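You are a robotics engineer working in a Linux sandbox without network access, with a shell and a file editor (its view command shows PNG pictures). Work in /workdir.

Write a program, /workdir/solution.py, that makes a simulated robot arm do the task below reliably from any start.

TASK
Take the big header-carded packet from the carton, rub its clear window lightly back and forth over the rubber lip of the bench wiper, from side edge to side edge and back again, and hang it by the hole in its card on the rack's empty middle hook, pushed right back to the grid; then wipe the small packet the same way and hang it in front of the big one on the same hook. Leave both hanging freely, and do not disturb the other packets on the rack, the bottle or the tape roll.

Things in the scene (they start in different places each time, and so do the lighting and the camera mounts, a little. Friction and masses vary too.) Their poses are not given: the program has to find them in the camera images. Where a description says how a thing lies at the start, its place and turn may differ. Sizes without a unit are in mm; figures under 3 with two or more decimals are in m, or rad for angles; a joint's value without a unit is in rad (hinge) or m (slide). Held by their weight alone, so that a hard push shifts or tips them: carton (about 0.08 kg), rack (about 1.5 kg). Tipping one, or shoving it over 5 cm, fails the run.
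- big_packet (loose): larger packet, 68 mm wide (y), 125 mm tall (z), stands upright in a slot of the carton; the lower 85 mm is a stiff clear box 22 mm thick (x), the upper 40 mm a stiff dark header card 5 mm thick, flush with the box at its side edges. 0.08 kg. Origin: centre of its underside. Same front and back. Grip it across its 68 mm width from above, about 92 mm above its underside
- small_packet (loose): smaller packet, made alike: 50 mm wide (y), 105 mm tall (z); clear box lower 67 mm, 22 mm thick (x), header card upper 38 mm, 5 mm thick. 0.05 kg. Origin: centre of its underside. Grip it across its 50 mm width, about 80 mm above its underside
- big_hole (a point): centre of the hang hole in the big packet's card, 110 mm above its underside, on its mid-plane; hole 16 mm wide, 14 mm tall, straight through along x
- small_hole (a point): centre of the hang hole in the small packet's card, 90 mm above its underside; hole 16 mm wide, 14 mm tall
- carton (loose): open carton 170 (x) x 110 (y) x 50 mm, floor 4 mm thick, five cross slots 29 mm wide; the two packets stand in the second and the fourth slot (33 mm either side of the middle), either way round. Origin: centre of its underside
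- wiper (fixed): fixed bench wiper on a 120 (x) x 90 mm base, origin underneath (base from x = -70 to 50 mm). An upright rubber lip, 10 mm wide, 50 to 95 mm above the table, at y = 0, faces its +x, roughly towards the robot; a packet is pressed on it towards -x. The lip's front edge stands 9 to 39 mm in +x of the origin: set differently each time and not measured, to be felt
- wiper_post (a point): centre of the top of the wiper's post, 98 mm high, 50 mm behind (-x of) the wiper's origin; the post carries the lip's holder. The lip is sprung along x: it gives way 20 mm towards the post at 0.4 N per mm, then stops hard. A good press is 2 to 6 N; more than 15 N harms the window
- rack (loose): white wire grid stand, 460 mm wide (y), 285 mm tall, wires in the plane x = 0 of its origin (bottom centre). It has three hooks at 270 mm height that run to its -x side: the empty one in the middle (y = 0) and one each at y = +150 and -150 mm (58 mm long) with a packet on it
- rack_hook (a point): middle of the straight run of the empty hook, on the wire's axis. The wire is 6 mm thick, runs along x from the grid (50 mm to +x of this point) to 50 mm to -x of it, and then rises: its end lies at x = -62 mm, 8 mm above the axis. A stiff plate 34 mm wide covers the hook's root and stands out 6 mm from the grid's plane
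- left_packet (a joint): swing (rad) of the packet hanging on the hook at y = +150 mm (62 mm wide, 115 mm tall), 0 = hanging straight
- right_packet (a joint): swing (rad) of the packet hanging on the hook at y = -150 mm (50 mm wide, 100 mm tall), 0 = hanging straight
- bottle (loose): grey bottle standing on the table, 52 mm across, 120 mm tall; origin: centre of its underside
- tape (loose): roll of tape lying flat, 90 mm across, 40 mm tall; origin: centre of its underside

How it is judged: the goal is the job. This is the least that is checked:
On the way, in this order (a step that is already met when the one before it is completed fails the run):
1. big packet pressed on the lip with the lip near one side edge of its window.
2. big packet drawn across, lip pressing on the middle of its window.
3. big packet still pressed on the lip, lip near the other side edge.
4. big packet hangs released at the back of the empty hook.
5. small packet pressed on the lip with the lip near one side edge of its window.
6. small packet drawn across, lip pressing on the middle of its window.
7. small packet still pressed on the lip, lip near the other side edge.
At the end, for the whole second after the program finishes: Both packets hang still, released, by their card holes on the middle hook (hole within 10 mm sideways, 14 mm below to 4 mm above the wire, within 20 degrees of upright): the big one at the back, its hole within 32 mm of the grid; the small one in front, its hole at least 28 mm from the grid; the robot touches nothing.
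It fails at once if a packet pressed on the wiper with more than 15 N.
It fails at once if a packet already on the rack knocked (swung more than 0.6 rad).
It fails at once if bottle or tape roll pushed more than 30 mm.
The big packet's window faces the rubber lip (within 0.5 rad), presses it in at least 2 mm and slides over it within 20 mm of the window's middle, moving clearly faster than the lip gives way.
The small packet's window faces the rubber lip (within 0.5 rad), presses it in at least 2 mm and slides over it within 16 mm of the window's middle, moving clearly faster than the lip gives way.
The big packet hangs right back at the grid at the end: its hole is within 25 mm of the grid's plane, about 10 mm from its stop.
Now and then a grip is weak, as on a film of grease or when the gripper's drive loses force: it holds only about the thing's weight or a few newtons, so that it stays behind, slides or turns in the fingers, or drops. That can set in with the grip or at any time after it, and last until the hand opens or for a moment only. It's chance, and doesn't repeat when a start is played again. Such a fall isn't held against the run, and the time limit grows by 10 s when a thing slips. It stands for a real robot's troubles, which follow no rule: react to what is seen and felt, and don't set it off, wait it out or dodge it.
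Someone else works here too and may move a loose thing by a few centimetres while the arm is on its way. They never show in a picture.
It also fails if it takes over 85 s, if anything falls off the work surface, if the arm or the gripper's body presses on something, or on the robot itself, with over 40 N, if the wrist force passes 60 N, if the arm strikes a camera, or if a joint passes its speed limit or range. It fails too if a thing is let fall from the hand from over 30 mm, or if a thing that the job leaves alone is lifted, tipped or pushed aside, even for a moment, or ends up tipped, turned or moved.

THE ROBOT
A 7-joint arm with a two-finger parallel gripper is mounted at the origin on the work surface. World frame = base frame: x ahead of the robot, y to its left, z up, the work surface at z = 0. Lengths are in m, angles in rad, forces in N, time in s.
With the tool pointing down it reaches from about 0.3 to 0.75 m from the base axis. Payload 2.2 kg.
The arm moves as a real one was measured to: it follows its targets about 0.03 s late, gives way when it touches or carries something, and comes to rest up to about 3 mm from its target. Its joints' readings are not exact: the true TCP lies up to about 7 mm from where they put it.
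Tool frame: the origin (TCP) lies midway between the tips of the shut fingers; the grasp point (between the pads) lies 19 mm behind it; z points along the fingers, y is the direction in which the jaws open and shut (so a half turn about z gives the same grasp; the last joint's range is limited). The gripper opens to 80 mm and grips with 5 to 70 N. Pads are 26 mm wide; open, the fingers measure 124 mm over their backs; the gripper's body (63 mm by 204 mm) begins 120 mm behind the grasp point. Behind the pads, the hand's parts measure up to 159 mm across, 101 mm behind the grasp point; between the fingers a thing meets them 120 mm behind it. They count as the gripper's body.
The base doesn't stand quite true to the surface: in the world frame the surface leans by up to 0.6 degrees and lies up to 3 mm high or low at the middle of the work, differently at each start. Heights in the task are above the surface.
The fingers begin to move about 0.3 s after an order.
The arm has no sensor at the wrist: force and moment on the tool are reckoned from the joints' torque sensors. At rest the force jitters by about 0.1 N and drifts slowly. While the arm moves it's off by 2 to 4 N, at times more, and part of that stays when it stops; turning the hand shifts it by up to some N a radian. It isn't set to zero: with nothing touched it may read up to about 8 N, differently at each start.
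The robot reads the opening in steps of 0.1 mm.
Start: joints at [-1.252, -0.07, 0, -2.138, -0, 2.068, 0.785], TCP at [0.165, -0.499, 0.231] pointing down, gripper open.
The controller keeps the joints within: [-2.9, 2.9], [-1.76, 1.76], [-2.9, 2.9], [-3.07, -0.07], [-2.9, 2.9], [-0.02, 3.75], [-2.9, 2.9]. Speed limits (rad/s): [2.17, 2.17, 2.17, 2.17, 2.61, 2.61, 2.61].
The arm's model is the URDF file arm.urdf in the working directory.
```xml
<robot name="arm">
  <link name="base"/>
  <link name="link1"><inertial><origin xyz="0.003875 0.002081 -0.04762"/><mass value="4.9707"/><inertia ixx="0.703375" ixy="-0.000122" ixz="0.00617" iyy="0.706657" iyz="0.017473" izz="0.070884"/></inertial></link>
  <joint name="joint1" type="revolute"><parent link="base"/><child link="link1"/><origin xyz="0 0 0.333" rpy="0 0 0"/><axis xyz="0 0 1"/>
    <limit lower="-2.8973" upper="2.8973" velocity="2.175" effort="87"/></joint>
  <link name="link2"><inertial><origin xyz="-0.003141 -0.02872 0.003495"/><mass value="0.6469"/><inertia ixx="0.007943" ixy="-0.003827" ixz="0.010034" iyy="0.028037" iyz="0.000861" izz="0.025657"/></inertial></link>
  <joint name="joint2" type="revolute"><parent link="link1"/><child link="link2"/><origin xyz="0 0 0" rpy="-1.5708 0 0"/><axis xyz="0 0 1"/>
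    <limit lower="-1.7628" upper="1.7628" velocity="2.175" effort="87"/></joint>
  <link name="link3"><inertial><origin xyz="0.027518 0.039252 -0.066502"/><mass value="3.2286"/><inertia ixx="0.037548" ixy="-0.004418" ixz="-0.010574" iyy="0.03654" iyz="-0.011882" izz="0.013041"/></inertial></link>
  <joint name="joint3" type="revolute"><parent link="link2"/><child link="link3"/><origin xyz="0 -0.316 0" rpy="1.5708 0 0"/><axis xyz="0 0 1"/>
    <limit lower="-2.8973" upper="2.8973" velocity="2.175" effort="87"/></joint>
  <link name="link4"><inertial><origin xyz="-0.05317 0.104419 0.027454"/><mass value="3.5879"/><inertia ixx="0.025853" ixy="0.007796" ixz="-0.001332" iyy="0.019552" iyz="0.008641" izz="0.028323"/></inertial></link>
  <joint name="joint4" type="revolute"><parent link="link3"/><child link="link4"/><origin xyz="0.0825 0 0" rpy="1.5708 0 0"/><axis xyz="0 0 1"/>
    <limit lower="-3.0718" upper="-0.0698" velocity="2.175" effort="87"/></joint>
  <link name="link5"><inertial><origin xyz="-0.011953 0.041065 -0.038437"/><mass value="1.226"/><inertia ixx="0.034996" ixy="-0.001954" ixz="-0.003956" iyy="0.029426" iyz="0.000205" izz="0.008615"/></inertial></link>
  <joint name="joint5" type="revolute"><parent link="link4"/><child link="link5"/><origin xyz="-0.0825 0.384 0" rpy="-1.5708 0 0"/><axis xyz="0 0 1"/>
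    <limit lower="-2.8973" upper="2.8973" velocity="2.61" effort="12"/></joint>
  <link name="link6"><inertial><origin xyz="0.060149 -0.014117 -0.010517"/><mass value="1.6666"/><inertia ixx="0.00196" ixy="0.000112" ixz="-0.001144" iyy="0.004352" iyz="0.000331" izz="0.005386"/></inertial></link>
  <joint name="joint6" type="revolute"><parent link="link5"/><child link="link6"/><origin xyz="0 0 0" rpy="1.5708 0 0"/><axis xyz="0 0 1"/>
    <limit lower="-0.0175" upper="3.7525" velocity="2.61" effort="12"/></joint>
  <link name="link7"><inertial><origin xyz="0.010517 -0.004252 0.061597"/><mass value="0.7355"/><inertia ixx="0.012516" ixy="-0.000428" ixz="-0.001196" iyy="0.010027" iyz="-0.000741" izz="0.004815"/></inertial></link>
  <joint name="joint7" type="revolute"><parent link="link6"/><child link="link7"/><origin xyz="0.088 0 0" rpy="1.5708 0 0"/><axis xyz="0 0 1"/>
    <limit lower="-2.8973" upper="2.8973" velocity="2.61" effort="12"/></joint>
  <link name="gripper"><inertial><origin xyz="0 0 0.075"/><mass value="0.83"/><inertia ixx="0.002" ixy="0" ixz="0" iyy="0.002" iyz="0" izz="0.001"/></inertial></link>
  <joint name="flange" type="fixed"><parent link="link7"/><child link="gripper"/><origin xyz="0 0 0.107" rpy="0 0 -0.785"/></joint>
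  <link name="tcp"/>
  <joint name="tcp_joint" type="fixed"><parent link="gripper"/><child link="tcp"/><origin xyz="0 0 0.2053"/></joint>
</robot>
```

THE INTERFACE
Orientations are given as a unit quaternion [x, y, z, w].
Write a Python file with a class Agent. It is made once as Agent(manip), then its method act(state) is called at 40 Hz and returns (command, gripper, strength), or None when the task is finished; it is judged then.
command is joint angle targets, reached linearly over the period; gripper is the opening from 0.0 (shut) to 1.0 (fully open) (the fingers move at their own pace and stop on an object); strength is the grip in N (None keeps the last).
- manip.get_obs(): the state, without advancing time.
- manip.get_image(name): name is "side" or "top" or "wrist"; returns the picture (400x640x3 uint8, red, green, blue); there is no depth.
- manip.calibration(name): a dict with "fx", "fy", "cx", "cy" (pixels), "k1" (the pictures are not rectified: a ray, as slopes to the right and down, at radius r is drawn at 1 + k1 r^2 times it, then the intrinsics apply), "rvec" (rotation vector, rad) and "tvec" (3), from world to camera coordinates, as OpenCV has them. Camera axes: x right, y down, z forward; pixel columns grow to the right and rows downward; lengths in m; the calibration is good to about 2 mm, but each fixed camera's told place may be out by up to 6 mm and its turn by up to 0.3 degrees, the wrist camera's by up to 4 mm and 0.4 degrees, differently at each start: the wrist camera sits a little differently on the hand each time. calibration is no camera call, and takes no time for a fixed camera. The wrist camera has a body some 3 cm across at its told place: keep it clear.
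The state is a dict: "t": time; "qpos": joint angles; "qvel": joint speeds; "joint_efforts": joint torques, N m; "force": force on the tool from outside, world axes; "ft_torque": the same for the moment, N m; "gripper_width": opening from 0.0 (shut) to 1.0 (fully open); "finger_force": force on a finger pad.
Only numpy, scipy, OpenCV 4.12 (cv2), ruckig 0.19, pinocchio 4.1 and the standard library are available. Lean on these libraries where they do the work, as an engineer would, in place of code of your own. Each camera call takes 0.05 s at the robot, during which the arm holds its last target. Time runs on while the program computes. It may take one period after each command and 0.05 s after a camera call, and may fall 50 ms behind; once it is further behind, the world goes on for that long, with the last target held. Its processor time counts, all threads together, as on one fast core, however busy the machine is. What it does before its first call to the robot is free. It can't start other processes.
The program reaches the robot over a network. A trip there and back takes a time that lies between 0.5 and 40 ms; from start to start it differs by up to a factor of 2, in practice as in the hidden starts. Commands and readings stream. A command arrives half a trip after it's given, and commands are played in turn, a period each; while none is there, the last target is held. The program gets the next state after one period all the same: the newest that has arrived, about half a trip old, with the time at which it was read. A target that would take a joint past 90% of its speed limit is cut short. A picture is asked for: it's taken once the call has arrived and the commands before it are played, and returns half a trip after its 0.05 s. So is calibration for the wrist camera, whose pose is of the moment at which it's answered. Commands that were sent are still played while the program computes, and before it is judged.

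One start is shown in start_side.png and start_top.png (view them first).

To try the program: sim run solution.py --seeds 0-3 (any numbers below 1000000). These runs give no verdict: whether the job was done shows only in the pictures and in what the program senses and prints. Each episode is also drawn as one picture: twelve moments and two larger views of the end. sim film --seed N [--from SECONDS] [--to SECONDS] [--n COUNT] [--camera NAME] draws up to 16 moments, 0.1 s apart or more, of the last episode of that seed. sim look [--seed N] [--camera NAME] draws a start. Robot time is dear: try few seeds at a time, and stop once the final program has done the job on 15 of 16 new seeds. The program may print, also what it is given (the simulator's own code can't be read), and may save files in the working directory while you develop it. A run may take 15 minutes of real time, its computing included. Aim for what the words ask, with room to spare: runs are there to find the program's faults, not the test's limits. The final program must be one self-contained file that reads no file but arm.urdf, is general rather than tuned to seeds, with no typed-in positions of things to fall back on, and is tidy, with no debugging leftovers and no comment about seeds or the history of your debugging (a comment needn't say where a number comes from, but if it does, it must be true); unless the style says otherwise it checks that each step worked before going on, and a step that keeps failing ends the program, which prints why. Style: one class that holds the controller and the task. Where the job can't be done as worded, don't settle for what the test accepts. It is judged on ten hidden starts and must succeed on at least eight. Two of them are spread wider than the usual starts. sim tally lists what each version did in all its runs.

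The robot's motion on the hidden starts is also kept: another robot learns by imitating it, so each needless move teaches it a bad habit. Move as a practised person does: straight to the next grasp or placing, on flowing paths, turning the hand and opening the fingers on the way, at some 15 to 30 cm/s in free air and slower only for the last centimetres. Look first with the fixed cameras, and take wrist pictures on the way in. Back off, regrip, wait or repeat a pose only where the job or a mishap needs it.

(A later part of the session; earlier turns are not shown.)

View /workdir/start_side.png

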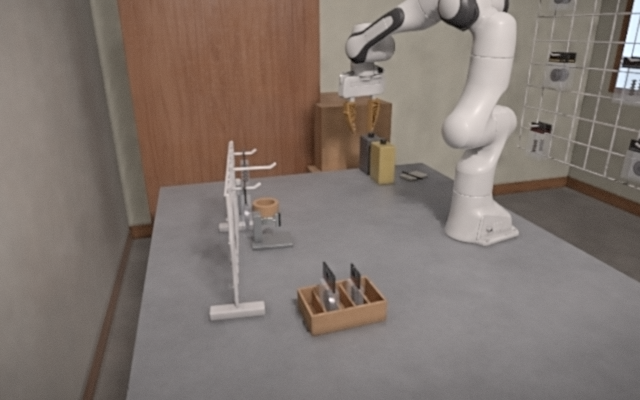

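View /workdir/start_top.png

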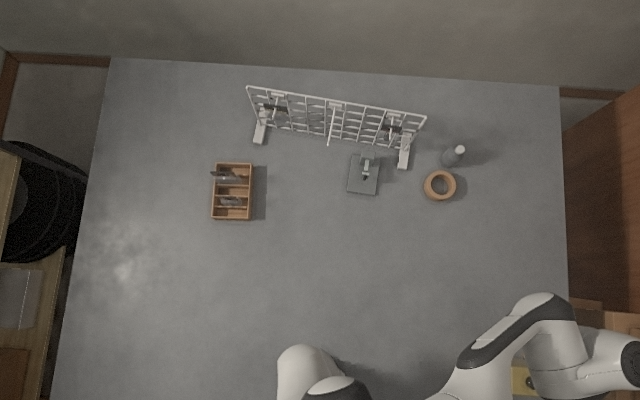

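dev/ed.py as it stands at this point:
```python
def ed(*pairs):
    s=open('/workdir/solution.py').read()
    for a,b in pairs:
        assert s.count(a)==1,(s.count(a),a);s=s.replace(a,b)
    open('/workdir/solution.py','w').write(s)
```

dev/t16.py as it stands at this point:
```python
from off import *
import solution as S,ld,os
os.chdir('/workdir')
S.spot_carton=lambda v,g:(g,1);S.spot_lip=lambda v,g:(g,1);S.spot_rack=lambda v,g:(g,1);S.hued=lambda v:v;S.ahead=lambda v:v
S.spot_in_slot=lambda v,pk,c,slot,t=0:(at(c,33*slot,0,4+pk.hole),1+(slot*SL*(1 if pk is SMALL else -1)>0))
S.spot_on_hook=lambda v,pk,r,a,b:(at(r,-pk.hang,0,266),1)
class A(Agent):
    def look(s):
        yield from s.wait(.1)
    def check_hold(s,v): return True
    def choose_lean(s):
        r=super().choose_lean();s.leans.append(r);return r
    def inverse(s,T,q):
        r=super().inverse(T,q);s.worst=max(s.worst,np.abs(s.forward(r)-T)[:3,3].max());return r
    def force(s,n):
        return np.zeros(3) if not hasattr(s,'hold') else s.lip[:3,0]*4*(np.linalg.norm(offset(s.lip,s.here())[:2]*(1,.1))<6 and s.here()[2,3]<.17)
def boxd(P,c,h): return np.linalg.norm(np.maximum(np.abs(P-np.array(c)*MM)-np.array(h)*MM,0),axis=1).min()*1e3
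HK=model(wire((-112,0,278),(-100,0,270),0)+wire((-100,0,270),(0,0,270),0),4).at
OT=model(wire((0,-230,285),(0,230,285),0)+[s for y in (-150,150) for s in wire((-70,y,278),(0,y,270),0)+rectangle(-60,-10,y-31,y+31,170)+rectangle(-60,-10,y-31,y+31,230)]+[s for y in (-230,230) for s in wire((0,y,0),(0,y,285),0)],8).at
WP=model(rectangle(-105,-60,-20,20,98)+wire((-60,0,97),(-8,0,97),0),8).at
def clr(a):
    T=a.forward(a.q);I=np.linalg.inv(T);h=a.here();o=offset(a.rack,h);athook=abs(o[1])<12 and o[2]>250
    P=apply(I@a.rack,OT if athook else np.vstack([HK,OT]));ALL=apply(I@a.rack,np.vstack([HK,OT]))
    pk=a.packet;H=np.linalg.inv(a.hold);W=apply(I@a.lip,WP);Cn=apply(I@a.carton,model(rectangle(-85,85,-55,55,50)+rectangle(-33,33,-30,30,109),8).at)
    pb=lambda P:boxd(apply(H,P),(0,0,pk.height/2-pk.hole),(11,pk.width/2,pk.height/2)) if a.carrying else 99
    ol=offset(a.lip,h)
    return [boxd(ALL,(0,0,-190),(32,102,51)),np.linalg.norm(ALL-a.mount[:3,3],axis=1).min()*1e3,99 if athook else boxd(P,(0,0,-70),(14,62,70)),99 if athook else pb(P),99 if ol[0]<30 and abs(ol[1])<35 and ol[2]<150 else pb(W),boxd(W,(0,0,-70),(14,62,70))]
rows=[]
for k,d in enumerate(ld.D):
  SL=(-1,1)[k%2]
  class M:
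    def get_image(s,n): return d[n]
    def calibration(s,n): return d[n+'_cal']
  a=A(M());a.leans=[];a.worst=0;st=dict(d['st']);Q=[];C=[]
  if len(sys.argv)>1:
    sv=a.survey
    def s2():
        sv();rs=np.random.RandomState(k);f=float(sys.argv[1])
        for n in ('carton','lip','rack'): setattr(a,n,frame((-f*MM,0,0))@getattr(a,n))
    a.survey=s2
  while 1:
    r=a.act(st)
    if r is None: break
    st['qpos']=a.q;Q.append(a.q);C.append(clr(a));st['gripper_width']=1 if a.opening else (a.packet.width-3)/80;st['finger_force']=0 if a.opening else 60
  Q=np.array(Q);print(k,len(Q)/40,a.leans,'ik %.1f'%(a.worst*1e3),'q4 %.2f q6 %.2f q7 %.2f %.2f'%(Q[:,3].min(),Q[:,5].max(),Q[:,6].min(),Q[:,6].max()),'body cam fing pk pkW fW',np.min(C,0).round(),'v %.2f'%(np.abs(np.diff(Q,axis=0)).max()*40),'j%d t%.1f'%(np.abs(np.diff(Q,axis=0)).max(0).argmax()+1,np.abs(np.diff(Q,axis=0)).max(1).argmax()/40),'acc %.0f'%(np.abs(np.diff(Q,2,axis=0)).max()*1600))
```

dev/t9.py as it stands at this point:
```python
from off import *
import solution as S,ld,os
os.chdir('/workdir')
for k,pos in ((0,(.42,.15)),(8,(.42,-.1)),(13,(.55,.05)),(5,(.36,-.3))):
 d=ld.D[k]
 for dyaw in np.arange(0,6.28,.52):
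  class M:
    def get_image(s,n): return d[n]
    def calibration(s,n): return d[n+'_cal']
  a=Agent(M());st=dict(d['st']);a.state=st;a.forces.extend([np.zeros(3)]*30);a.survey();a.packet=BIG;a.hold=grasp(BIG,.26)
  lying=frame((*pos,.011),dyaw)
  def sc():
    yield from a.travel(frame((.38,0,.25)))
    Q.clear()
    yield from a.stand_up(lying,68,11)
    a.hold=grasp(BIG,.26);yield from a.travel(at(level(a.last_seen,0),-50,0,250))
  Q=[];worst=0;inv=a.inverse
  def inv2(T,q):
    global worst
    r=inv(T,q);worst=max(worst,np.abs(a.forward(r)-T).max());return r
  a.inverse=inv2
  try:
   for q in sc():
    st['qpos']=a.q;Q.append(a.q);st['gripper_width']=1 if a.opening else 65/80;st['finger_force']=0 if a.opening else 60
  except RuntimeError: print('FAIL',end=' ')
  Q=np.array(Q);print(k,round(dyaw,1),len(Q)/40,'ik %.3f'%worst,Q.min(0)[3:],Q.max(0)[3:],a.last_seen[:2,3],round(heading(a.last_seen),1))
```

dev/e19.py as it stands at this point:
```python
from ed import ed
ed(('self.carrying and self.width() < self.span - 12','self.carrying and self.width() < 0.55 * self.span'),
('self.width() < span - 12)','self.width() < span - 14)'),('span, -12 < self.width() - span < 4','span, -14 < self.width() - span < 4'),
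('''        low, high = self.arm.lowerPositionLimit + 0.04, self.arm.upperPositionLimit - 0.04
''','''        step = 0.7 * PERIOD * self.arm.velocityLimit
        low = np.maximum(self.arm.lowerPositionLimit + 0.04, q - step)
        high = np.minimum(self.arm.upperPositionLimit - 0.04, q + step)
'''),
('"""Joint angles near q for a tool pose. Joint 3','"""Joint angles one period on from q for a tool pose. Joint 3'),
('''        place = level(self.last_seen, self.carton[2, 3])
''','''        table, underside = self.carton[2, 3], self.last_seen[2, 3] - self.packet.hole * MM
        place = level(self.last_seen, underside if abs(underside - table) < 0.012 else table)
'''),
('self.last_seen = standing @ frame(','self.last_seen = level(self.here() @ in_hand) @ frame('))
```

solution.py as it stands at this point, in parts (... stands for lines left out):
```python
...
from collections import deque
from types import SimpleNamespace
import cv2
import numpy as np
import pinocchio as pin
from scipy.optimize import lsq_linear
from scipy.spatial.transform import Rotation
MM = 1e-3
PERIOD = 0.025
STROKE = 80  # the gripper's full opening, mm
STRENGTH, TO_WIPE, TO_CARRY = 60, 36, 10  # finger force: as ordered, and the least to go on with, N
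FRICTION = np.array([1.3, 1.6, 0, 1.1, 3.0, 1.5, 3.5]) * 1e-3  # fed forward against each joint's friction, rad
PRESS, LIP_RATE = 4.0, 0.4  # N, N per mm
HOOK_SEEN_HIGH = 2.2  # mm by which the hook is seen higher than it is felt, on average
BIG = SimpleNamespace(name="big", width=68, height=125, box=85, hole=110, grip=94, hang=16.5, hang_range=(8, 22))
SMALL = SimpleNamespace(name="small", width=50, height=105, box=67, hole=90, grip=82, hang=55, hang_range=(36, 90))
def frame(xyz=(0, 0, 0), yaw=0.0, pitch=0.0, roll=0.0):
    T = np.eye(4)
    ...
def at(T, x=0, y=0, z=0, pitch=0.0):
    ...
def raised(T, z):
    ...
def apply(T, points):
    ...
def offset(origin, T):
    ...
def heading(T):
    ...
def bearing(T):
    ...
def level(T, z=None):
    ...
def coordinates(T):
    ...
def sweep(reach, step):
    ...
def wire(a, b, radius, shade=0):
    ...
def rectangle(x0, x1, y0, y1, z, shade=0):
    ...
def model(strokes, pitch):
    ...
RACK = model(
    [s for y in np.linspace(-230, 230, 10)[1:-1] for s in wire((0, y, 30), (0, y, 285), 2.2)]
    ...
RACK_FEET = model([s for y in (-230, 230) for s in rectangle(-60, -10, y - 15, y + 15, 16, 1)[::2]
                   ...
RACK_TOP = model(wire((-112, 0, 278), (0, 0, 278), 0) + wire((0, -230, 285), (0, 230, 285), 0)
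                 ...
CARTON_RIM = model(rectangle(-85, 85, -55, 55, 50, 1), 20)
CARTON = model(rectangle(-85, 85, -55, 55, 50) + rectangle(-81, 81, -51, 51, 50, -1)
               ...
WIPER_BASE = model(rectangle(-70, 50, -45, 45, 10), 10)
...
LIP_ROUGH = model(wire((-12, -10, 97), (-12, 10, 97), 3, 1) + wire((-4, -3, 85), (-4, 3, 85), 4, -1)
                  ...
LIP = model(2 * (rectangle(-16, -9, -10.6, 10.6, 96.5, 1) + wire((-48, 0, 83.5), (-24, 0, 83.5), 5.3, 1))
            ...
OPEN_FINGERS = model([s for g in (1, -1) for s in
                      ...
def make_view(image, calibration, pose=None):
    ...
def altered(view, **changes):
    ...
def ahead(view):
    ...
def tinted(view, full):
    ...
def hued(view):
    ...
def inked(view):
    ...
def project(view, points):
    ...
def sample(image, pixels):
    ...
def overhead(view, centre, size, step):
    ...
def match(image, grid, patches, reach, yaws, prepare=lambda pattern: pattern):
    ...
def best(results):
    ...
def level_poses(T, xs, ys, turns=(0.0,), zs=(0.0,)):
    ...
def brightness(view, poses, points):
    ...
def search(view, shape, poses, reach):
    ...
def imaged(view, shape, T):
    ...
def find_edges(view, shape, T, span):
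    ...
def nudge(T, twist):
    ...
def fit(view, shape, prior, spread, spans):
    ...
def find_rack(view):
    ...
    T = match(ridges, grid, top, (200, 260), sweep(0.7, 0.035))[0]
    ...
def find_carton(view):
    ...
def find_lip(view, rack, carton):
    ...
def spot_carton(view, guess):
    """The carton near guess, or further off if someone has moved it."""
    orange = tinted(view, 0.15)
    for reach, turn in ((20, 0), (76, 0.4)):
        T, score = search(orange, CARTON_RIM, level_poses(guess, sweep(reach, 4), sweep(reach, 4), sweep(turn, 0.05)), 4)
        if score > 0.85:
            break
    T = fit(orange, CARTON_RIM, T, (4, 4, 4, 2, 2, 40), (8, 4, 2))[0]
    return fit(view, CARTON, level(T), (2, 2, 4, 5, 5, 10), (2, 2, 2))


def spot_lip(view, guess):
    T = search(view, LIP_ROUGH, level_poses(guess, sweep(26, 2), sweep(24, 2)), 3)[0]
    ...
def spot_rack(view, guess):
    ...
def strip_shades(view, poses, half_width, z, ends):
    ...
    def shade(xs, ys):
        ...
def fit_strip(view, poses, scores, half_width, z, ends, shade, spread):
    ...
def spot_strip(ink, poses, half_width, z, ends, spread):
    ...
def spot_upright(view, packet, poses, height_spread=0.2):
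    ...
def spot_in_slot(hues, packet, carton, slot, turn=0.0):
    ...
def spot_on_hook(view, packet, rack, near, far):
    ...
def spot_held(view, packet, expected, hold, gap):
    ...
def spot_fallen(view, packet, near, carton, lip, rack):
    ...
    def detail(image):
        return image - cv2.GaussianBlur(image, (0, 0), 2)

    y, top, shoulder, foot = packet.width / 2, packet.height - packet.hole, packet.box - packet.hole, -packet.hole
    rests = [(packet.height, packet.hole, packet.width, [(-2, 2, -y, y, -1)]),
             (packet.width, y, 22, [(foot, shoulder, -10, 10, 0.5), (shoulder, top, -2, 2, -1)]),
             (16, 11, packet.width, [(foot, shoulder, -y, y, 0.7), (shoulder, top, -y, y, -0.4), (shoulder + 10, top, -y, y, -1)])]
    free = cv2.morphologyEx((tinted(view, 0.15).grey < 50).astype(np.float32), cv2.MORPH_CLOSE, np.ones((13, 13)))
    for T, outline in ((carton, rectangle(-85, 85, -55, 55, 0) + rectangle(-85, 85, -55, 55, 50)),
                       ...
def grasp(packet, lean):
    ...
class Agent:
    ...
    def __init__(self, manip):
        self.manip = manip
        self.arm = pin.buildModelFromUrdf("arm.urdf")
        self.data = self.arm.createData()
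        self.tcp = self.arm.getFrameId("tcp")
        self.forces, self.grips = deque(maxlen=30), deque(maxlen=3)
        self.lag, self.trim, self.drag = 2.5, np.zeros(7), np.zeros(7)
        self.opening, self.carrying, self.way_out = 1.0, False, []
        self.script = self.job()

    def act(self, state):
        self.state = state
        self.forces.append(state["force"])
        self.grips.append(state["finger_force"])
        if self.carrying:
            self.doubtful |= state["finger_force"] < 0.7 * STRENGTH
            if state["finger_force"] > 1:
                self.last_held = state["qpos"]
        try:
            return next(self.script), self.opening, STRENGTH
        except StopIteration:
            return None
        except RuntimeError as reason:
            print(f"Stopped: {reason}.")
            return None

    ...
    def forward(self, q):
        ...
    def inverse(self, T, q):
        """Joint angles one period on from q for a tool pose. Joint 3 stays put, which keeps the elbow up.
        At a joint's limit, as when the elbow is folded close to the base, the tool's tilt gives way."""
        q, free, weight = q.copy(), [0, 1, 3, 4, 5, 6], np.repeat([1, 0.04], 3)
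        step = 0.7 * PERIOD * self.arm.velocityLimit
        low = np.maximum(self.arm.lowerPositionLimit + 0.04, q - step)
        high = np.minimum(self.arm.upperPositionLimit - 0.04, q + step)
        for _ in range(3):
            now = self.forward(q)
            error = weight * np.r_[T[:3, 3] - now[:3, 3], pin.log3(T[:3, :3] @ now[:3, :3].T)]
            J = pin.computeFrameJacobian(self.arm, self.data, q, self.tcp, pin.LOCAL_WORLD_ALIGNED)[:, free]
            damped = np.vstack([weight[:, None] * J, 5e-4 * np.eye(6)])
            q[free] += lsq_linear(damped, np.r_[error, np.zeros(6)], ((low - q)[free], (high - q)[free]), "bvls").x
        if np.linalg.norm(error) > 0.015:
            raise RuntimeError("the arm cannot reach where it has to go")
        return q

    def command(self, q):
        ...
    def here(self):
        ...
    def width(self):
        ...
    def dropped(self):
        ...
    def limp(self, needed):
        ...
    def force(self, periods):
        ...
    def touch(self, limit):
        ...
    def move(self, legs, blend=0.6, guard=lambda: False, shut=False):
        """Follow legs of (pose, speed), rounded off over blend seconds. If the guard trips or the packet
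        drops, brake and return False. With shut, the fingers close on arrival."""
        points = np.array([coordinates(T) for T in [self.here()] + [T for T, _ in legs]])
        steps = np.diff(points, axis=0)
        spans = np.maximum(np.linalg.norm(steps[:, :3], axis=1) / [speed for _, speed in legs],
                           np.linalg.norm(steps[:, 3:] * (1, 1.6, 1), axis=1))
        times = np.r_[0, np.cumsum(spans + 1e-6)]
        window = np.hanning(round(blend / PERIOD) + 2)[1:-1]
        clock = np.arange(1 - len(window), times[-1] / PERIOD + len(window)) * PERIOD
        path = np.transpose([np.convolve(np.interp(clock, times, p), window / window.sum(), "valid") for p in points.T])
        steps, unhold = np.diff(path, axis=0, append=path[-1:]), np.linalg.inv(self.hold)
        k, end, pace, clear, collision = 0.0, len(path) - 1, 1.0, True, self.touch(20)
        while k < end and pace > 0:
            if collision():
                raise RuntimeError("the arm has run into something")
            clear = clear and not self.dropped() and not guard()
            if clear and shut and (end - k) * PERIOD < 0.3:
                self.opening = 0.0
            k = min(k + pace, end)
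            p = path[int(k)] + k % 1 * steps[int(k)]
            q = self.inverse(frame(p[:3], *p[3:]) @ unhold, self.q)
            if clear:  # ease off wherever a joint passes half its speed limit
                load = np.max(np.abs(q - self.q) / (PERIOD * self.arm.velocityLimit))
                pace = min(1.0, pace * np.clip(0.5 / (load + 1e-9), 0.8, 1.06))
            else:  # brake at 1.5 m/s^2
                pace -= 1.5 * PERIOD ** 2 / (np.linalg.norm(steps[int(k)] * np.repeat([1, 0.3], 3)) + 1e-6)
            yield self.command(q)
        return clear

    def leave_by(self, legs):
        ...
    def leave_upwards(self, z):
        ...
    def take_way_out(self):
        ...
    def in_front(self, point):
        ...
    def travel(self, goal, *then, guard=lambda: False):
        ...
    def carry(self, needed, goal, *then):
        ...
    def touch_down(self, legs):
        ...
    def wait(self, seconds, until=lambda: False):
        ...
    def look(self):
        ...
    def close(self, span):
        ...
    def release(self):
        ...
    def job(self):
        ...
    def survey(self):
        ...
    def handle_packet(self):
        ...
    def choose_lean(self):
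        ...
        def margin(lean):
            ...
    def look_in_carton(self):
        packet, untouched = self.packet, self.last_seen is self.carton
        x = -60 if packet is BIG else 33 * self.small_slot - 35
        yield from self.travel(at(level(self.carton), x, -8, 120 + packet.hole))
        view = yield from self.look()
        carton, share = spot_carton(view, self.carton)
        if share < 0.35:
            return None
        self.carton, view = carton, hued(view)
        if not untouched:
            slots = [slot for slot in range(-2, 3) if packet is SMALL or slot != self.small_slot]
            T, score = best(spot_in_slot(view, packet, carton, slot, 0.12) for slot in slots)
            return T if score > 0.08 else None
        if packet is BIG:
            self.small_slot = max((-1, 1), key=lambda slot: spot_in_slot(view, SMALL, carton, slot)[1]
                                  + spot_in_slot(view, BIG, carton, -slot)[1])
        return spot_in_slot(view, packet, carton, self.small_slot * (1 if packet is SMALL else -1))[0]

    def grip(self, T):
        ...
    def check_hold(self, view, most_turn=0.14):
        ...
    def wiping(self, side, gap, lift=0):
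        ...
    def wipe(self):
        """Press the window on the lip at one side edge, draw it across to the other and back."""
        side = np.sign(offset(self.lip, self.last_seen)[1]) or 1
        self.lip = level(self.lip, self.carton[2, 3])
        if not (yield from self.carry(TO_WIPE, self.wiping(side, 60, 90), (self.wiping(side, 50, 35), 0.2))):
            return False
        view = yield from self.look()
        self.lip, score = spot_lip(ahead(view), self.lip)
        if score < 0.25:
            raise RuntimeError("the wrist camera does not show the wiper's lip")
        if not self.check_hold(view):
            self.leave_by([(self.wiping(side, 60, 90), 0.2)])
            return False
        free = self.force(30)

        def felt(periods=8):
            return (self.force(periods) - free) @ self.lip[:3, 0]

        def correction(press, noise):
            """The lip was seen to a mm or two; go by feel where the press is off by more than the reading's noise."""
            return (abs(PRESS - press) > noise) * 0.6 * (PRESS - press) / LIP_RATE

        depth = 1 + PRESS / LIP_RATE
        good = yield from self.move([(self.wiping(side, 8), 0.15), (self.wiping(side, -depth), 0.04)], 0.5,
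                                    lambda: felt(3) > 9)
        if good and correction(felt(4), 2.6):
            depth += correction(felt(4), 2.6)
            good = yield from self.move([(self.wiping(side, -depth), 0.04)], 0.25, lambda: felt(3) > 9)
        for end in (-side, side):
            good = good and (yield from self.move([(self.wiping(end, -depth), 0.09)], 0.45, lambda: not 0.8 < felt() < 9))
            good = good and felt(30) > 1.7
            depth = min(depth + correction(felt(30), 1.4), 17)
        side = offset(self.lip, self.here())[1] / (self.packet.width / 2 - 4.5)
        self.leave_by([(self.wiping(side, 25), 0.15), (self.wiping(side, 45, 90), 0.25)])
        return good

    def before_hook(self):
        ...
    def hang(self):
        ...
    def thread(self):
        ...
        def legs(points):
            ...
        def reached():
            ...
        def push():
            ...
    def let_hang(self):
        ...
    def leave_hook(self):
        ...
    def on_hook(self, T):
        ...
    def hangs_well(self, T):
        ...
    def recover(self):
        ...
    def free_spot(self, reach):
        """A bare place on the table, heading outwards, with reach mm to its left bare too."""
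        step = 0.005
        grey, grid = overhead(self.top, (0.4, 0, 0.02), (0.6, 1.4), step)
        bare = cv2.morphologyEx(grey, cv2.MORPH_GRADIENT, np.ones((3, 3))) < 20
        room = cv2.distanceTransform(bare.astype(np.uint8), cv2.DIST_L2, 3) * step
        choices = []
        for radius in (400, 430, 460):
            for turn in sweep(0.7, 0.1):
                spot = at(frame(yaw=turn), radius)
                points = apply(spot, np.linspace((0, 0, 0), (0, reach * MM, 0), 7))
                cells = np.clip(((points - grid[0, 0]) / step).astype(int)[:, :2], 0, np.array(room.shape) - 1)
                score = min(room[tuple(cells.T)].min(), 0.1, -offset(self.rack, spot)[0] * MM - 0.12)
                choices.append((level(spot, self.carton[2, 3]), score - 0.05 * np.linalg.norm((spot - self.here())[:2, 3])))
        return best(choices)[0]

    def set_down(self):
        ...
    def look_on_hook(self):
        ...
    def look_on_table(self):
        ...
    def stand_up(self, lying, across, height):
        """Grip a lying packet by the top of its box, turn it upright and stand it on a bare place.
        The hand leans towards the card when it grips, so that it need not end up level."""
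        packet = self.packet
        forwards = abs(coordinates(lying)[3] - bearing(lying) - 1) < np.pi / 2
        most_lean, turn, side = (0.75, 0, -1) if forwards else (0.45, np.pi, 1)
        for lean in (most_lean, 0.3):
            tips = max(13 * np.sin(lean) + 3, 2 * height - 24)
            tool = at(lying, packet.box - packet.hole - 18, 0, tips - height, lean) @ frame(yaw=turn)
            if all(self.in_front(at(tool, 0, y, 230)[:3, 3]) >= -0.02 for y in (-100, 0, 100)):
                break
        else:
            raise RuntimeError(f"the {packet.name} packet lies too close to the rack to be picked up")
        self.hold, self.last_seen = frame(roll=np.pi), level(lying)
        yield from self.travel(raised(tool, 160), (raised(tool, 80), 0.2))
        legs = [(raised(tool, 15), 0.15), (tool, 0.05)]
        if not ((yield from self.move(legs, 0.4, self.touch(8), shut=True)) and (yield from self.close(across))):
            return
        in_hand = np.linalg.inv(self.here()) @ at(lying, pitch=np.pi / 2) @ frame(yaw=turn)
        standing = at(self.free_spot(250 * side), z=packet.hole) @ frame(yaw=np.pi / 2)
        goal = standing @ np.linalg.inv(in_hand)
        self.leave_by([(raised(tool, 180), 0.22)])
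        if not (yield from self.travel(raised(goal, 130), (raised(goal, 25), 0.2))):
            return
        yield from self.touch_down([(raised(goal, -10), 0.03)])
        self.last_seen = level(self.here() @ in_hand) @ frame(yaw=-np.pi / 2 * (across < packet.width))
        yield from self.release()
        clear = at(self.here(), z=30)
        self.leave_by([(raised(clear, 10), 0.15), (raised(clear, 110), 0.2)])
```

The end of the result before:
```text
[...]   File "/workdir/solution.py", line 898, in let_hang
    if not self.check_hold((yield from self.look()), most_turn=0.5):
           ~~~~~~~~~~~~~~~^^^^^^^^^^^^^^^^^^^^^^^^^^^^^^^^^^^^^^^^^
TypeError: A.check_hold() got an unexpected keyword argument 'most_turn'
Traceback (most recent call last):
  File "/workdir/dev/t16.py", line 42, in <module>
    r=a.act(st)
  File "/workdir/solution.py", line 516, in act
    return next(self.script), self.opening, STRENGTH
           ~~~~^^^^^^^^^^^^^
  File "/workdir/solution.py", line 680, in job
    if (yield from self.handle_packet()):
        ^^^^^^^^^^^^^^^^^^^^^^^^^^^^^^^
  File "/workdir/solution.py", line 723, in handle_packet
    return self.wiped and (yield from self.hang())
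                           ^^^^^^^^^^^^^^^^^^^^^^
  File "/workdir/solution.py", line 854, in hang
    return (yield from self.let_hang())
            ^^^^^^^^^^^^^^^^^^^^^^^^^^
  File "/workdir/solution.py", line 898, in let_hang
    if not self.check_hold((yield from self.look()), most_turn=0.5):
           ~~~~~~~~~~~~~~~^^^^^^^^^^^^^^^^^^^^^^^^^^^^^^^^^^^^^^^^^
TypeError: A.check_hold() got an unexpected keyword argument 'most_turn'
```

```bash
cd /workdir/dev; cat > e20.py <<'E'
from ed import ed
ed(('''    return fit(view, CARTON, level(T)''','''    return fit(view, CARTON, level(T)'''),
('''        T, score = search(orange, CARTON_RIM, level_poses(guess, sweep(reach, 4), sweep(reach, 4), sweep(turn, 0.05)), 4)
''','''        poses = level_poses(guess, sweep(reach, 4), sweep(reach, 4), sweep(turn, 0.05))
        T, score = search(orange, CARTON_RIM, poses, 4)
'''),
('''             (16, 11, packet.width, [(foot, shoulder, -y, y, 0.7), (shoulder, top, -y, y, -0.4), (shoulder + 10, top, -y, y, -1)])]
''','''             (16, 11, packet.width, [(foot, shoulder, -y, y, 0.7), (shoulder, top, -y, y, -0.4),
                                     (shoulder + 10, top, -y, y, -1)])]
'''),
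('''            good = good and (yield from self.move([(self.wiping(end, -depth), 0.09)], 0.45, lambda: not 0.8 < felt() < 9))
            good = good and felt(30) > 1.7
''','''            stroke = [(self.wiping(end, -depth), 0.09)]
            good = good and (yield from self.move(stroke, 0.45, lambda: not 0.8 < felt() < 9)) and felt(30) > 1.7
'''),
('''                choices.append((level(spot, self.carton[2, 3]), score - 0.05 * np.linalg.norm((spot - self.here())[:2, 3])))
''','''                detour = np.linalg.norm((spot - self.here())[:2, 3])
                choices.append((level(spot, self.carton[2, 3]), score - 0.05 * detour))
'''),
('''        if share < 0.35:
            return None
''','''        if share < 0.35:
            raise RuntimeError("the wrist camera does not show the carton")
'''),
('''        self.forces, self.grips = deque(maxlen=30), deque(maxlen=3)
        self.lag, self.trim, self.drag = 2.5, np.zeros(7), np.zeros(7)
        self.opening, self.carrying, self.way_out = 1.0, False, []
''','''        # controller
        self.state = self.q = self.sent = self.hold = None
        self.forces, self.grips = deque(maxlen=30), deque(maxlen=3)
        self.lag, self.trim, self.drag = 2.5, np.zeros(7), np.zeros(7)
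        self.opening, self.way_out = 1.0, []
        # scene
        self.top = self.lens = self.mount = self.rack = self.carton = self.lip = self.small_slot = None
        self.aim = np.zeros(2)  # how far beside and above its seen place the hook has been felt, mm
        # the packet in hand
        self.packet = self.last_seen = self.last_held = self.first_hold = self.span = None
        self.carrying = self.fresh_grip = self.wiped = False
        self.doubtful = False  # whether it may sit higher or lower in the fingers than planned
'''),
('self.doubtful |= state["finger_force"] < 0.7 * STRENGTH','self.doubtful |= state["finger_force"] < TO_WIPE'),
('self.hold, self.last_seen = frame(roll=np.pi), level(lying)','self.hold, self.last_seen = frame(roll=np.pi), lying'))
E
python3 e20.py; sed -i 's/def check_hold(s,v)/def check_hold(s,v,**k)/; s/not hasattr(s,.hold.)/s.hold is None/' t16.py; sed -i "s/  Q=np.array(Q);print/  Q=np.array(Q or [a.q]);print/; s/except RuntimeError: print('FAIL'/except RuntimeError as e: print('FAIL',str(e)[-30:]/" t9.py;  python3 t9.py | cut -c1-110 | awk '$5>0.02 || /FAIL/'; for f in 0 40; do python3 t16.py $f | grep -v ^Both | awk '$(NF-4)>1.45 || $NF>20 || $6>1 || /Stop/';echo; done; python3 -m pyflakes ../solution.py; sed -n '/^def grasp/,/^class/p;/def grip(/,/def check_hold/p' ../solution.py
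```

```text
FAIL se to the rack to be picked up 
45 31.85 [0.47, 0.41] ik 0.5 q4 -3.03 q6 3.07 q7 -0.41 2.49 body cam fing pk pkW fW [43. 78. 31. 51. 27. 14.] v 1.52 j5 t12.0 acc 32

0 29.15 [0.26, 0.26] ik 0.4 q4 -3.03 q6 2.88 q7 -0.03 1.35 body cam fing pk pkW fW [73. 65. 33. 62. 28. 12.] v 1.83 j7 t5.3 acc 146
10 31.9 [0.26, 0.26] ik 0.5 q4 -3.03 q6 2.79 q7 0.54 2.18 body cam fing pk pkW fW [70. 67. 30. 53. 28. 12.] v 1.83 j7 t7.8 acc 146
27 30.075 [0.41, 0.41] ik 0.5 q4 -3.03 q6 3.06 q7 -0.84 0.82 body cam fing pk pkW fW [34. 68. 32. 51. 27. 14.] v 1.24 j7 t1.4 acc 23
29 29.25 [0.26, 0.26] ik 0.3 q4 -3.03 q6 2.89 q7 0.05 1.20 body cam fing pk pkW fW [84. 93. 33. 71. 27. 12.] v 1.83 j7 t5.2 acc 146
40 31.15 [0.26, 0.26] ik 0.5 q4 -3.03 q6 2.89 q7 0.58 1.60 body cam fing pk pkW fW [ 84. 105.  37.  62.  27.  12.] v 1.83 j7 t7.0 acc 146
42 32.9 [0.26, 0.26] ik 0.5 q4 -3.03 q6 2.86 q7 0.46 1.58 body cam fing pk pkW fW [ 70. 133.  30.  62.  27.  12.] v 1.83 j7 t8.2 acc 146

def grasp(packet, lean):
    """An upright packet's frame in the tool's when the hand leans back by lean. The pads are set back so
    that their tips stand out little more than the packet's box."""
    back = 19 * np.sin(lean) + 13 * np.cos(lean) - 13.5
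    tool = at(at(np.eye(4), -back, 0, packet.grip - packet.hole, -lean), z=-19) @ frame(roll=np.pi)
    return np.linalg.inv(tool)


class Agent:
    def grip(self, T):
        """Grip the upright packet at T from above."""
        self.last_seen = T
        legs = [(at(T, -12, 0, 75), 0.22), (at(T, z=12), 0.18), (T, 0.08)]
        if not ((yield from self.move(legs, 0.5, self.touch(8), shut=True))
                and (yield from self.close(self.packet.width))):
            return False
        miss = np.linalg.inv(self.forward(self.state["qpos"]) @ self.hold) @ T
        self.hold = self.first_hold = self.hold @ frame(miss[:3, 3] * (1, 0, 1), pitch=np.arcsin(miss[0, 2]))
        self.fresh_grip = True
        return True

    def check_hold(self, view, most_turn=0.14):
Traceback (most recent call last):
  File "/workdir/dev/t9.py", line 26, in <module>
    Q=np.array(Q or [a.q]);print(k,round(dyaw,1),len(Q)/40,'ik %.3f'%worst,Q.min(0)[3:],Q.max(0)[3:],a.last_seen[:2,3],round(heading(a.last_seen),1))
                                                                                                     ~~~~~~~~~~~^^^^^^
TypeError: 'NoneType' object is not subscriptable
```

```bash
cd /workdir/dev; cat > e21.py <<'E'
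from ed import ed
ed(('''        step = 0.7 * PERIOD * self.arm.velocityLimit
        low = np.maximum(self.arm.lowerPositionLimit + 0.04, q - step)
        high = np.minimum(self.arm.upperPositionLimit - 0.04, q + step)
''','''        low, high = self.arm.lowerPositionLimit + 0.04, self.arm.upperPositionLimit - 0.04
'''),('Joint angles one period on from q for','Joint angles near q for'),('5e-4 * np.eye(6)','2e-3 * np.eye(6)'),
('''            q = self.inverse(frame(p[:3], *p[3:]) @ unhold, self.q)
            if clear:  # ease off wherever a joint passes half its speed limit
                load = np.max(np.abs(q - self.q) / (PERIOD * self.arm.velocityLimit))
''','''            turn = self.inverse(frame(p[:3], *p[3:]) @ unhold, self.q) - self.q
            load = np.max(np.abs(turn) / (PERIOD * self.arm.velocityLimit))
            if clear:  # ease off wherever a joint passes half its speed limit
'''),
('''            yield self.command(q)
        return clear''','''            yield self.command(self.q + turn / max(1, load / 0.7))
        return clear'''))
E
python3 e21.py; sed -i "s/a.packet=BIG;/a.packet=BIG;a.last_seen=np.eye(4);/" t9.py;  python3 t9.py | cut -c1-110 | awk '$5>0.02 || /FAIL/'; for f in 0 40 70 -40; do python3 t16.py $f | grep -v ^Both | awk '$(NF-4)>1.45 || $NF>20 || $6>1 || /Stop/';echo; done
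```

```text
FAIL se to the rack to be picked up 8 1.0 0.025 ik 0.000 [-2.86  0.    2.37  0.78] [-2.86  0.    2.37  0.78] [
FAIL se to the rack to be picked up 8 5.2 0.025 ik 0.000 [-2.86  0.    2.37  0.78] [-2.86  0.    2.37  0.78] [
FAIL se to the rack to be picked up 13 0.0 0.025 ik 0.000 [-2.86 -0.    2.37  0.79] [-2.86 -0.    2.37  0.79] 
FAIL se to the rack to be picked up 13 0.5 0.025 ik 0.000 [-2.86 -0.    2.37  0.79] [-2.86 -0.    2.37  0.79] 
FAIL se to the rack to be picked up 13 1.0 0.025 ik 0.000 [-2.86 -0.    2.37  0.79] [-2.86 -0.    2.37  0.79] 
FAIL se to the rack to be picked up 13 1.6 0.025 ik 0.000 [-2.86 -0.    2.37  0.79] [-2.86 -0.    2.37  0.79] 
FAIL se to the rack to be picked up 13 2.1 0.025 ik 0.000 [-2.86 -0.    2.37  0.79] [-2.86 -0.    2.37  0.79] 
FAIL se to the rack to be picked up 13 2.6 0.025 ik 0.000 [-2.86 -0.    2.37  0.79] [-2.86 -0.    2.37  0.79] 
FAIL se to the rack to be picked up 13 3.1 0.025 ik 0.000 [-2.86 -0.    2.37  0.79] [-2.86 -0.    2.37  0.79] 
FAIL se to the rack to be picked up 13 3.6 0.025 ik 0.000 [-2.86 -0.    2.37  0.79] [-2.86 -0.    2.37  0.79] 
FAIL se to the rack to be picked up 13 4.2 0.025 ik 0.000 [-2.86 -0.    2.37  0.79] [-2.86 -0.    2.37  0.79] 
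FAIL se to the rack to be picked up 13 4.7 0.025 ik 0.000 [-2.86 -0.    2.37  0.79] [-2.86 -0.    2.37  0.79] 
FAIL se to the rack to be picked up 13 5.2 0.025 ik 0.000 [-2.86 -0.    2.37  0.79] [-2.86 -0.    2.37  0.79] 
FAIL se to the rack to be picked up 13 5.7 0.025 ik 0.000 [-2.86 -0.    2.37  0.79] [-2.86 -0.    2.37  0.79] 
FAIL se to the rack to be picked up 13 6.2 0.025 ik 0.000 [-2.86 -0.    2.37  0.79] [-2.86 -0.    2.37  0.79] 
45 31.85 [0.47, 0.41] ik 0.5 q4 -3.03 q6 3.07 q7 -0.41 2.49 body cam fing pk pkW fW [43. 78. 31. 51. 27. 14.] v 1.52 j5 t12.0 acc 32

0 29.05 [0.26, 0.26] ik 0.4 q4 -3.03 q6 2.88 q7 -0.03 1.35 body cam fing pk pkW fW [73. 65. 33. 62. 28. 12.] v 1.19 j7 t19.5 acc 23
27 30.075 [0.41, 0.41] ik 0.5 q4 -3.03 q6 3.06 q7 -0.84 0.82 body cam fing pk pkW fW [34. 68. 32. 51. 27. 14.] v 1.24 j7 t1.4 acc 23

0 29.2 [0.26, 0.26] ik 0.7 q4 -3.03 q6 2.87 q7 -0.11 1.35 body cam fing pk pkW fW [73. 65. 33. 59. 29. 11.] v 1.30 j7 t19.5 acc 30
7 30.725 [0.26, 0.26] ik 0.5 q4 -3.03 q6 2.78 q7 0.49 1.94 body cam fing pk pkW fW [84. 70. 30. 77. 28. 12.] v 1.26 j7 t6.8 acc 25
9 30.15 [0.26, 0.26] ik 0.6 q4 -3.03 q6 2.81 q7 0.41 2.03 body cam fing pk pkW fW [ 84. 131.  33.  75.  28.  12.] v 1.33 j7 t5.8 acc 28
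10 31.9 [0.26, 0.26] ik 0.7 q4 -3.03 q6 2.70 q7 0.52 2.24 body cam fing pk pkW fW [62. 62. 30. 52. 29. 11.] v 1.29 j7 t22.4 acc 30
18 28.625 [0.26, 0.26] ik 0.4 q4 -3.03 q6 2.85 q7 -0.20 0.78 body cam fing pk pkW fW [73. 89. 36. 57. 28. 12.] v 0.97 j2 t23.9 acc 25
20 28.625 [0.26, 0.26] ik 0.6 q4 -3.03 q6 2.83 q7 -0.32 1.21 body cam fing pk pkW fW [84. 98. 33. 99. 28. 12.] v 1.40 j7 t18.8 acc 23
24 29.175 [0.26, 0.26] ik 0.5 q4 -3.03 q6 2.83 q7 0.72 1.86 body cam fing pk pkW fW [16. 24. 31. 40. 28. 12.] v 1.16 j7 t19.8 acc 25
40 31.025 [0.26, 0.26] ik 0.7 q4 -3.03 q6 2.88 q7 0.54 1.67 body cam fing pk pkW fW [ 84. 105.  37.  61.  29.  11.] v 1.10 j1 t21.2 acc 27
42 33.025 [0.26, 0.26] ik 0.6 q4 -3.03 q6 2.86 q7 0.41 1.66 body cam fing pk pkW fW [ 67. 129.  30.  52.  29.  12.] v 1.10 j1 t7.7 acc 26
45 31.825 [0.26, 0.26] ik 0.5 q4 -3.03 q6 2.82 q7 0.09 1.99 body cam fing pk pkW fW [18. 50. 28. 51. 28. 12.] v 1.33 j7 t6.4 acc 23
```

```bash
cd /workdir; md5sum solution.py; sim run solution.py --seeds 200-203; sim run solution.py --seeds 204-207
```

```text
fc94dcca64f2e524c71a2bd006c255b6  solution.py
seed 200: ran (32.87 s, 0.28 s of it while the program computed)
  peaks (forces smoothed over 0.04 s; joint_speed as a share of its limit): {'wrist_N': 5.62, 'joint_speed': 0.51}
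  printed:
    Both packets are wiped and hung.
seed 201: ran (37.79 s, 0.28 s of it while the program computed)
  peaks (forces smoothed over 0.04 s; joint_speed as a share of its limit): {'wrist_N': 5.75, 'joint_speed': 0.42}
  printed:
    20.9 s: setting the small packet down to grip it afresh.
    Both packets are wiped and hung.
seed 202: ran (35.1 s, 0.27 s of it while the program computed)
  peaks (forces smoothed over 0.04 s; joint_speed as a share of its limit): {'wrist_N': 5.96, 'joint_speed': 0.45}
  printed:
    Both packets are wiped and hung.
seed 203: ran (33.55 s, 0.26 s of it while the program computed)
  peaks (forces smoothed over 0.04 s; joint_speed as a share of its limit): {'wrist_N': 5.96, 'joint_speed': 0.47}
  printed:
    Both packets are wiped and hung.
seed 200 drawn, picture: /workdir/pics/film_118_200.png
seed 201 drawn, picture: /workdir/pics/film_118_201.png
seed 202 drawn, picture: /workdir/pics/film_118_202.png
seed 203 drawn, picture: /workdir/pics/film_118_203.png
4 run
seed 204: ran (34.93 s, 0.28 s of it while the program computed)
  peaks (forces smoothed over 0.04 s; joint_speed as a share of its limit): {'wrist_N': 5.52, 'joint_speed': 0.53}
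  printed:
    Both packets are wiped and hung.
seed 205: ran (47.19 s, 0.68 s of it while the program computed)
  peaks (forces smoothed over 0.04 s; joint_speed as a share of its limit): {'wrist_N': 8.55, 'joint_speed': 0.49}; upsets: ['rack was moved 21 mm at 9.5 s']
  printed:
    10.6 s: setting the big packet down to grip it afresh.
    Both packets are wiped and hung.
seed 206: ran (32.92 s, 0.23 s of it while the program computed)
  peaks (forces smoothed over 0.04 s; joint_speed as a share of its limit): {'wrist_N': 6.2, 'joint_speed': 0.48}
  printed:
    Both packets are wiped and hung.
seed 207: ran (36.33 s, 0.39 s of it while the program computed)
  peaks (forces smoothed over 0.04 s; joint_speed as a share of its limit): {'wrist_N': 5.25, 'joint_speed': 0.44}; upsets: ['rack was moved 16 mm at 3.1 s']
  printed:
    4.2 s: setting the big packet down to grip it afresh.
    Both packets are wiped and hung.
seed 204 drawn, picture: /workdir/pics/film_122_204.png
seed 205 drawn, picture: /workdir/pics/film_122_205.png
seed 206 drawn, picture: /workdir/pics/film_122_206.png
seed 207 drawn, picture: /workdir/pics/film_122_207.png
4 run
```

View /workdir/pics/film_122_205.png

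```bash
cd /workdir; sim film --seed 205 --from 7.5 --to 12 --n 16 --camera wrist
```

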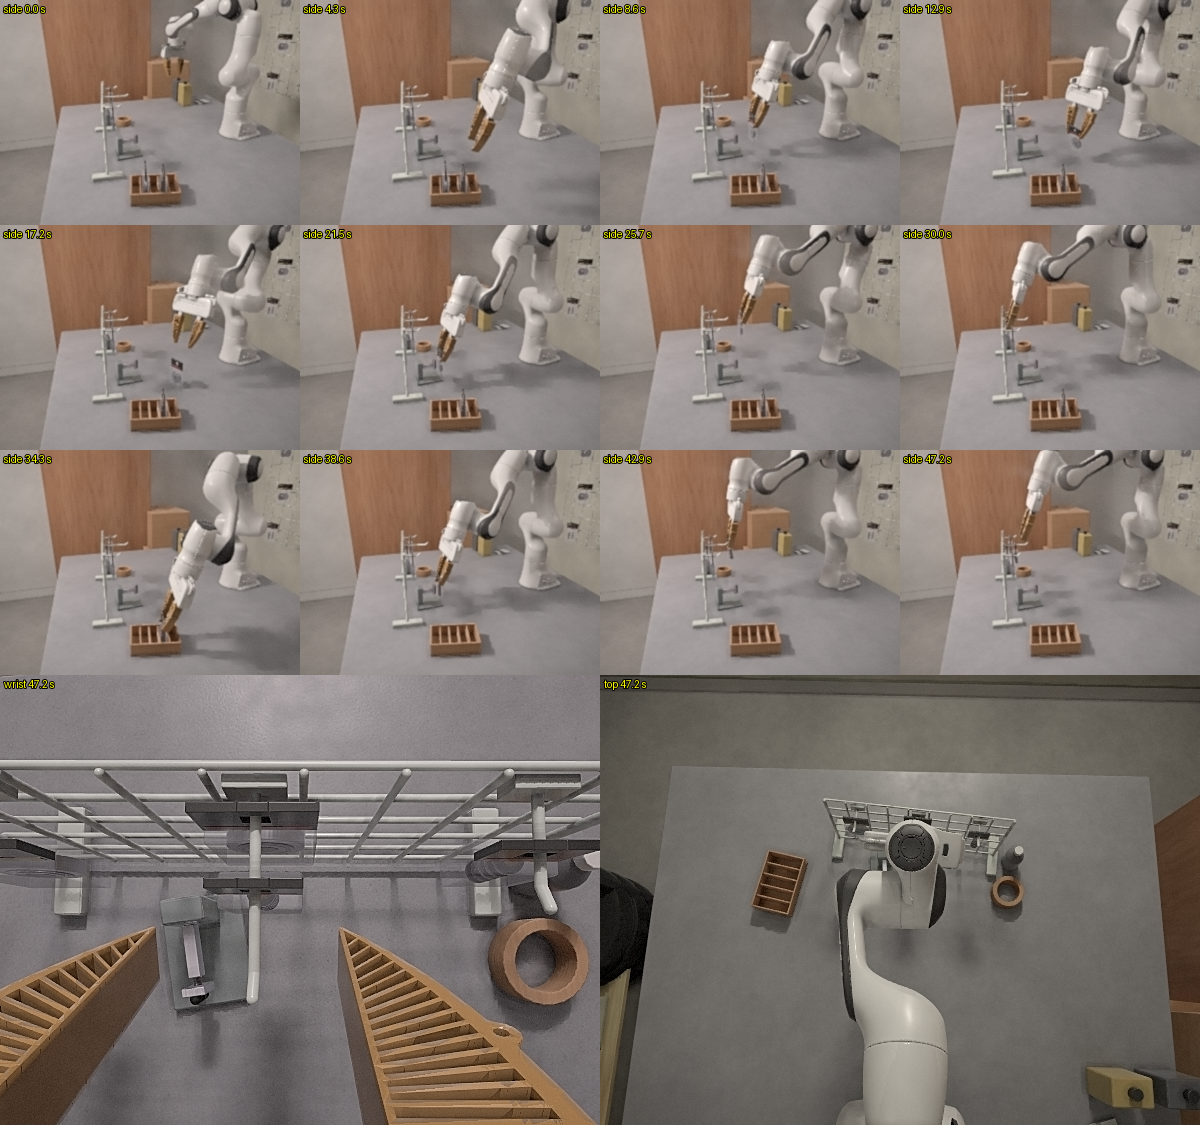

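```text
picture: /workdir/pics/part_5_205.png
```

View /workdir/pics/part_5_205.png

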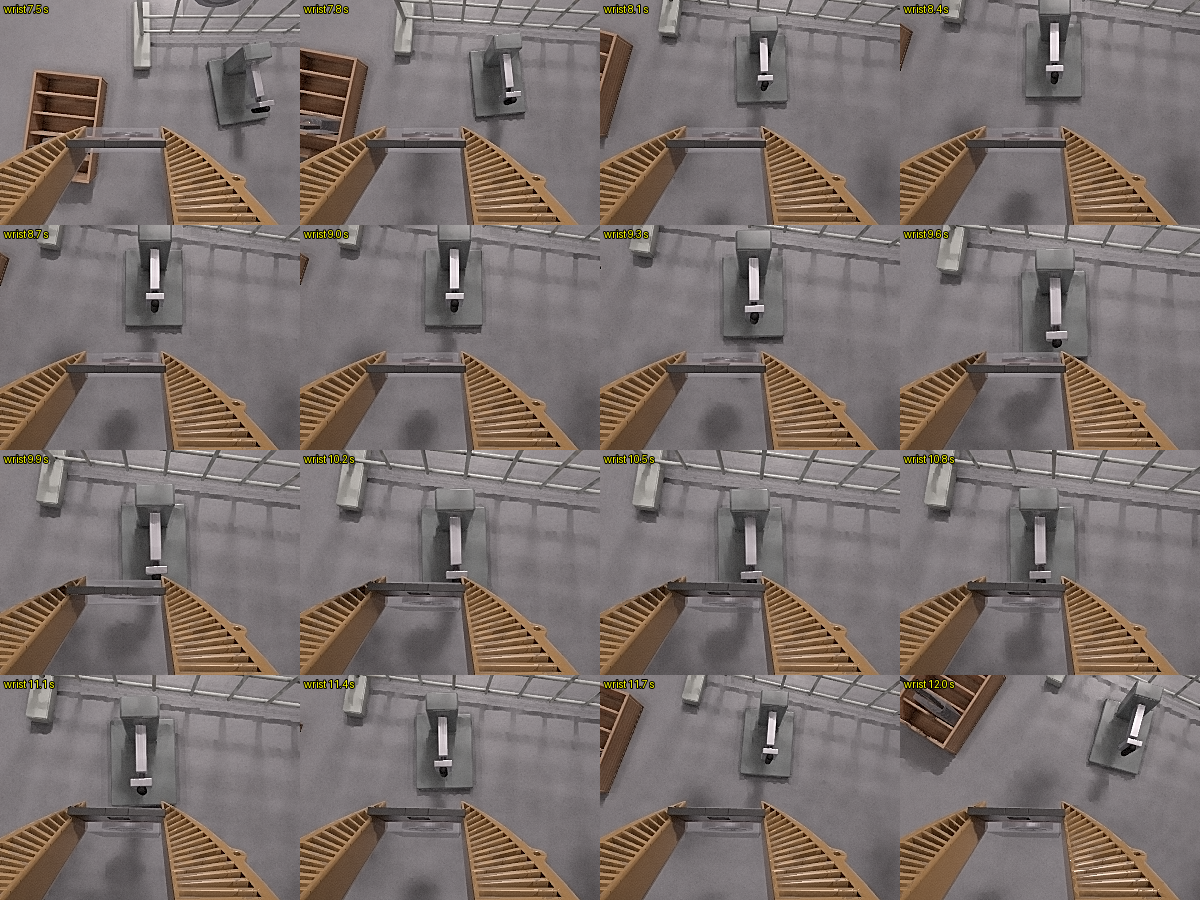

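```bash
cd /workdir; sim run solution.py --seeds 208-211; sim run solution.py --seeds 212-215
```

```text
seed 208: ran (32.31 s, 0.13 s of it while the program computed)
  peaks (forces smoothed over 0.04 s; joint_speed as a share of its limit): {'wrist_N': 5.13, 'joint_speed': 0.55}
  printed:
    Both packets are wiped and hung.
seed 209: ran (33.4 s, 0.11 s of it while the program computed)
  peaks (forces smoothed over 0.04 s; joint_speed as a share of its limit): {'wrist_N': 6.88, 'joint_speed': 0.56}
  printed:
    Both packets are wiped and hung.
seed 210: ran (33.22 s, 0.19 s of it while the program computed)
  peaks (forces smoothed over 0.04 s; joint_speed as a share of its limit): {'wrist_N': 4.3, 'joint_speed': 0.49}; upsets: ['rack was moved 23 mm at 8.0 s']
  printed:
    Both packets are wiped and hung.
seed 211: ran (33.14 s, 0.17 s of it while the program computed)
  peaks (forces smoothed over 0.04 s; joint_speed as a share of its limit): {'wrist_N': 5.55, 'joint_speed': 0.53}; upsets: ['rack was moved 22 mm at 7.6 s']
  printed:
    Both packets are wiped and hung.
seed 208 drawn, picture: /workdir/pics/film_126_208.png
seed 209 drawn, picture: /workdir/pics/film_126_209.png
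seed 210 drawn, picture: /workdir/pics/film_126_210.png
seed 211 drawn, picture: /workdir/pics/film_126_211.png
4 run
seed 212: ran (32.87 s, 0.28 s of it while the program computed)
  peaks (forces smoothed over 0.04 s; joint_speed as a share of its limit): {'wrist_N': 5.96, 'joint_speed': 0.54}
  printed:
    Both packets are wiped and hung.
seed 213: ran (31.97 s, 0.2 s of it while the program computed)
  peaks (forces smoothed over 0.04 s; joint_speed as a share of its limit): {'wrist_N': 5.63, 'joint_speed': 0.49}
  printed:
    Both packets are wiped and hung.
seed 214: ran (37.48 s, 0.28 s of it while the program computed)
  peaks (forces smoothed over 0.04 s; joint_speed as a share of its limit): {'wrist_N': 5.55, 'joint_speed': 0.5}; upsets: ['rack was moved 24 mm at 11.6 s']
  printed:
    4.0 s: setting the big packet down to grip it afresh.
    Both packets are wiped and hung.
seed 215: ran (34.08 s, 0.28 s of it while the program computed)
  peaks (forces smoothed over 0.04 s; joint_speed as a share of its limit): {'wrist_N': 5.6, 'joint_speed': 0.43}; upsets: ['rack was moved 25 mm at 8.7 s']
  printed:
    Both packets are wiped and hung.
seed 212 drawn, picture: /workdir/pics/film_130_212.png
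seed 213 drawn, picture: /workdir/pics/film_130_213.png
seed 214 drawn, picture: /workdir/pics/film_130_214.png
seed 215 drawn, picture: /workdir/pics/film_130_215.png
4 run
```

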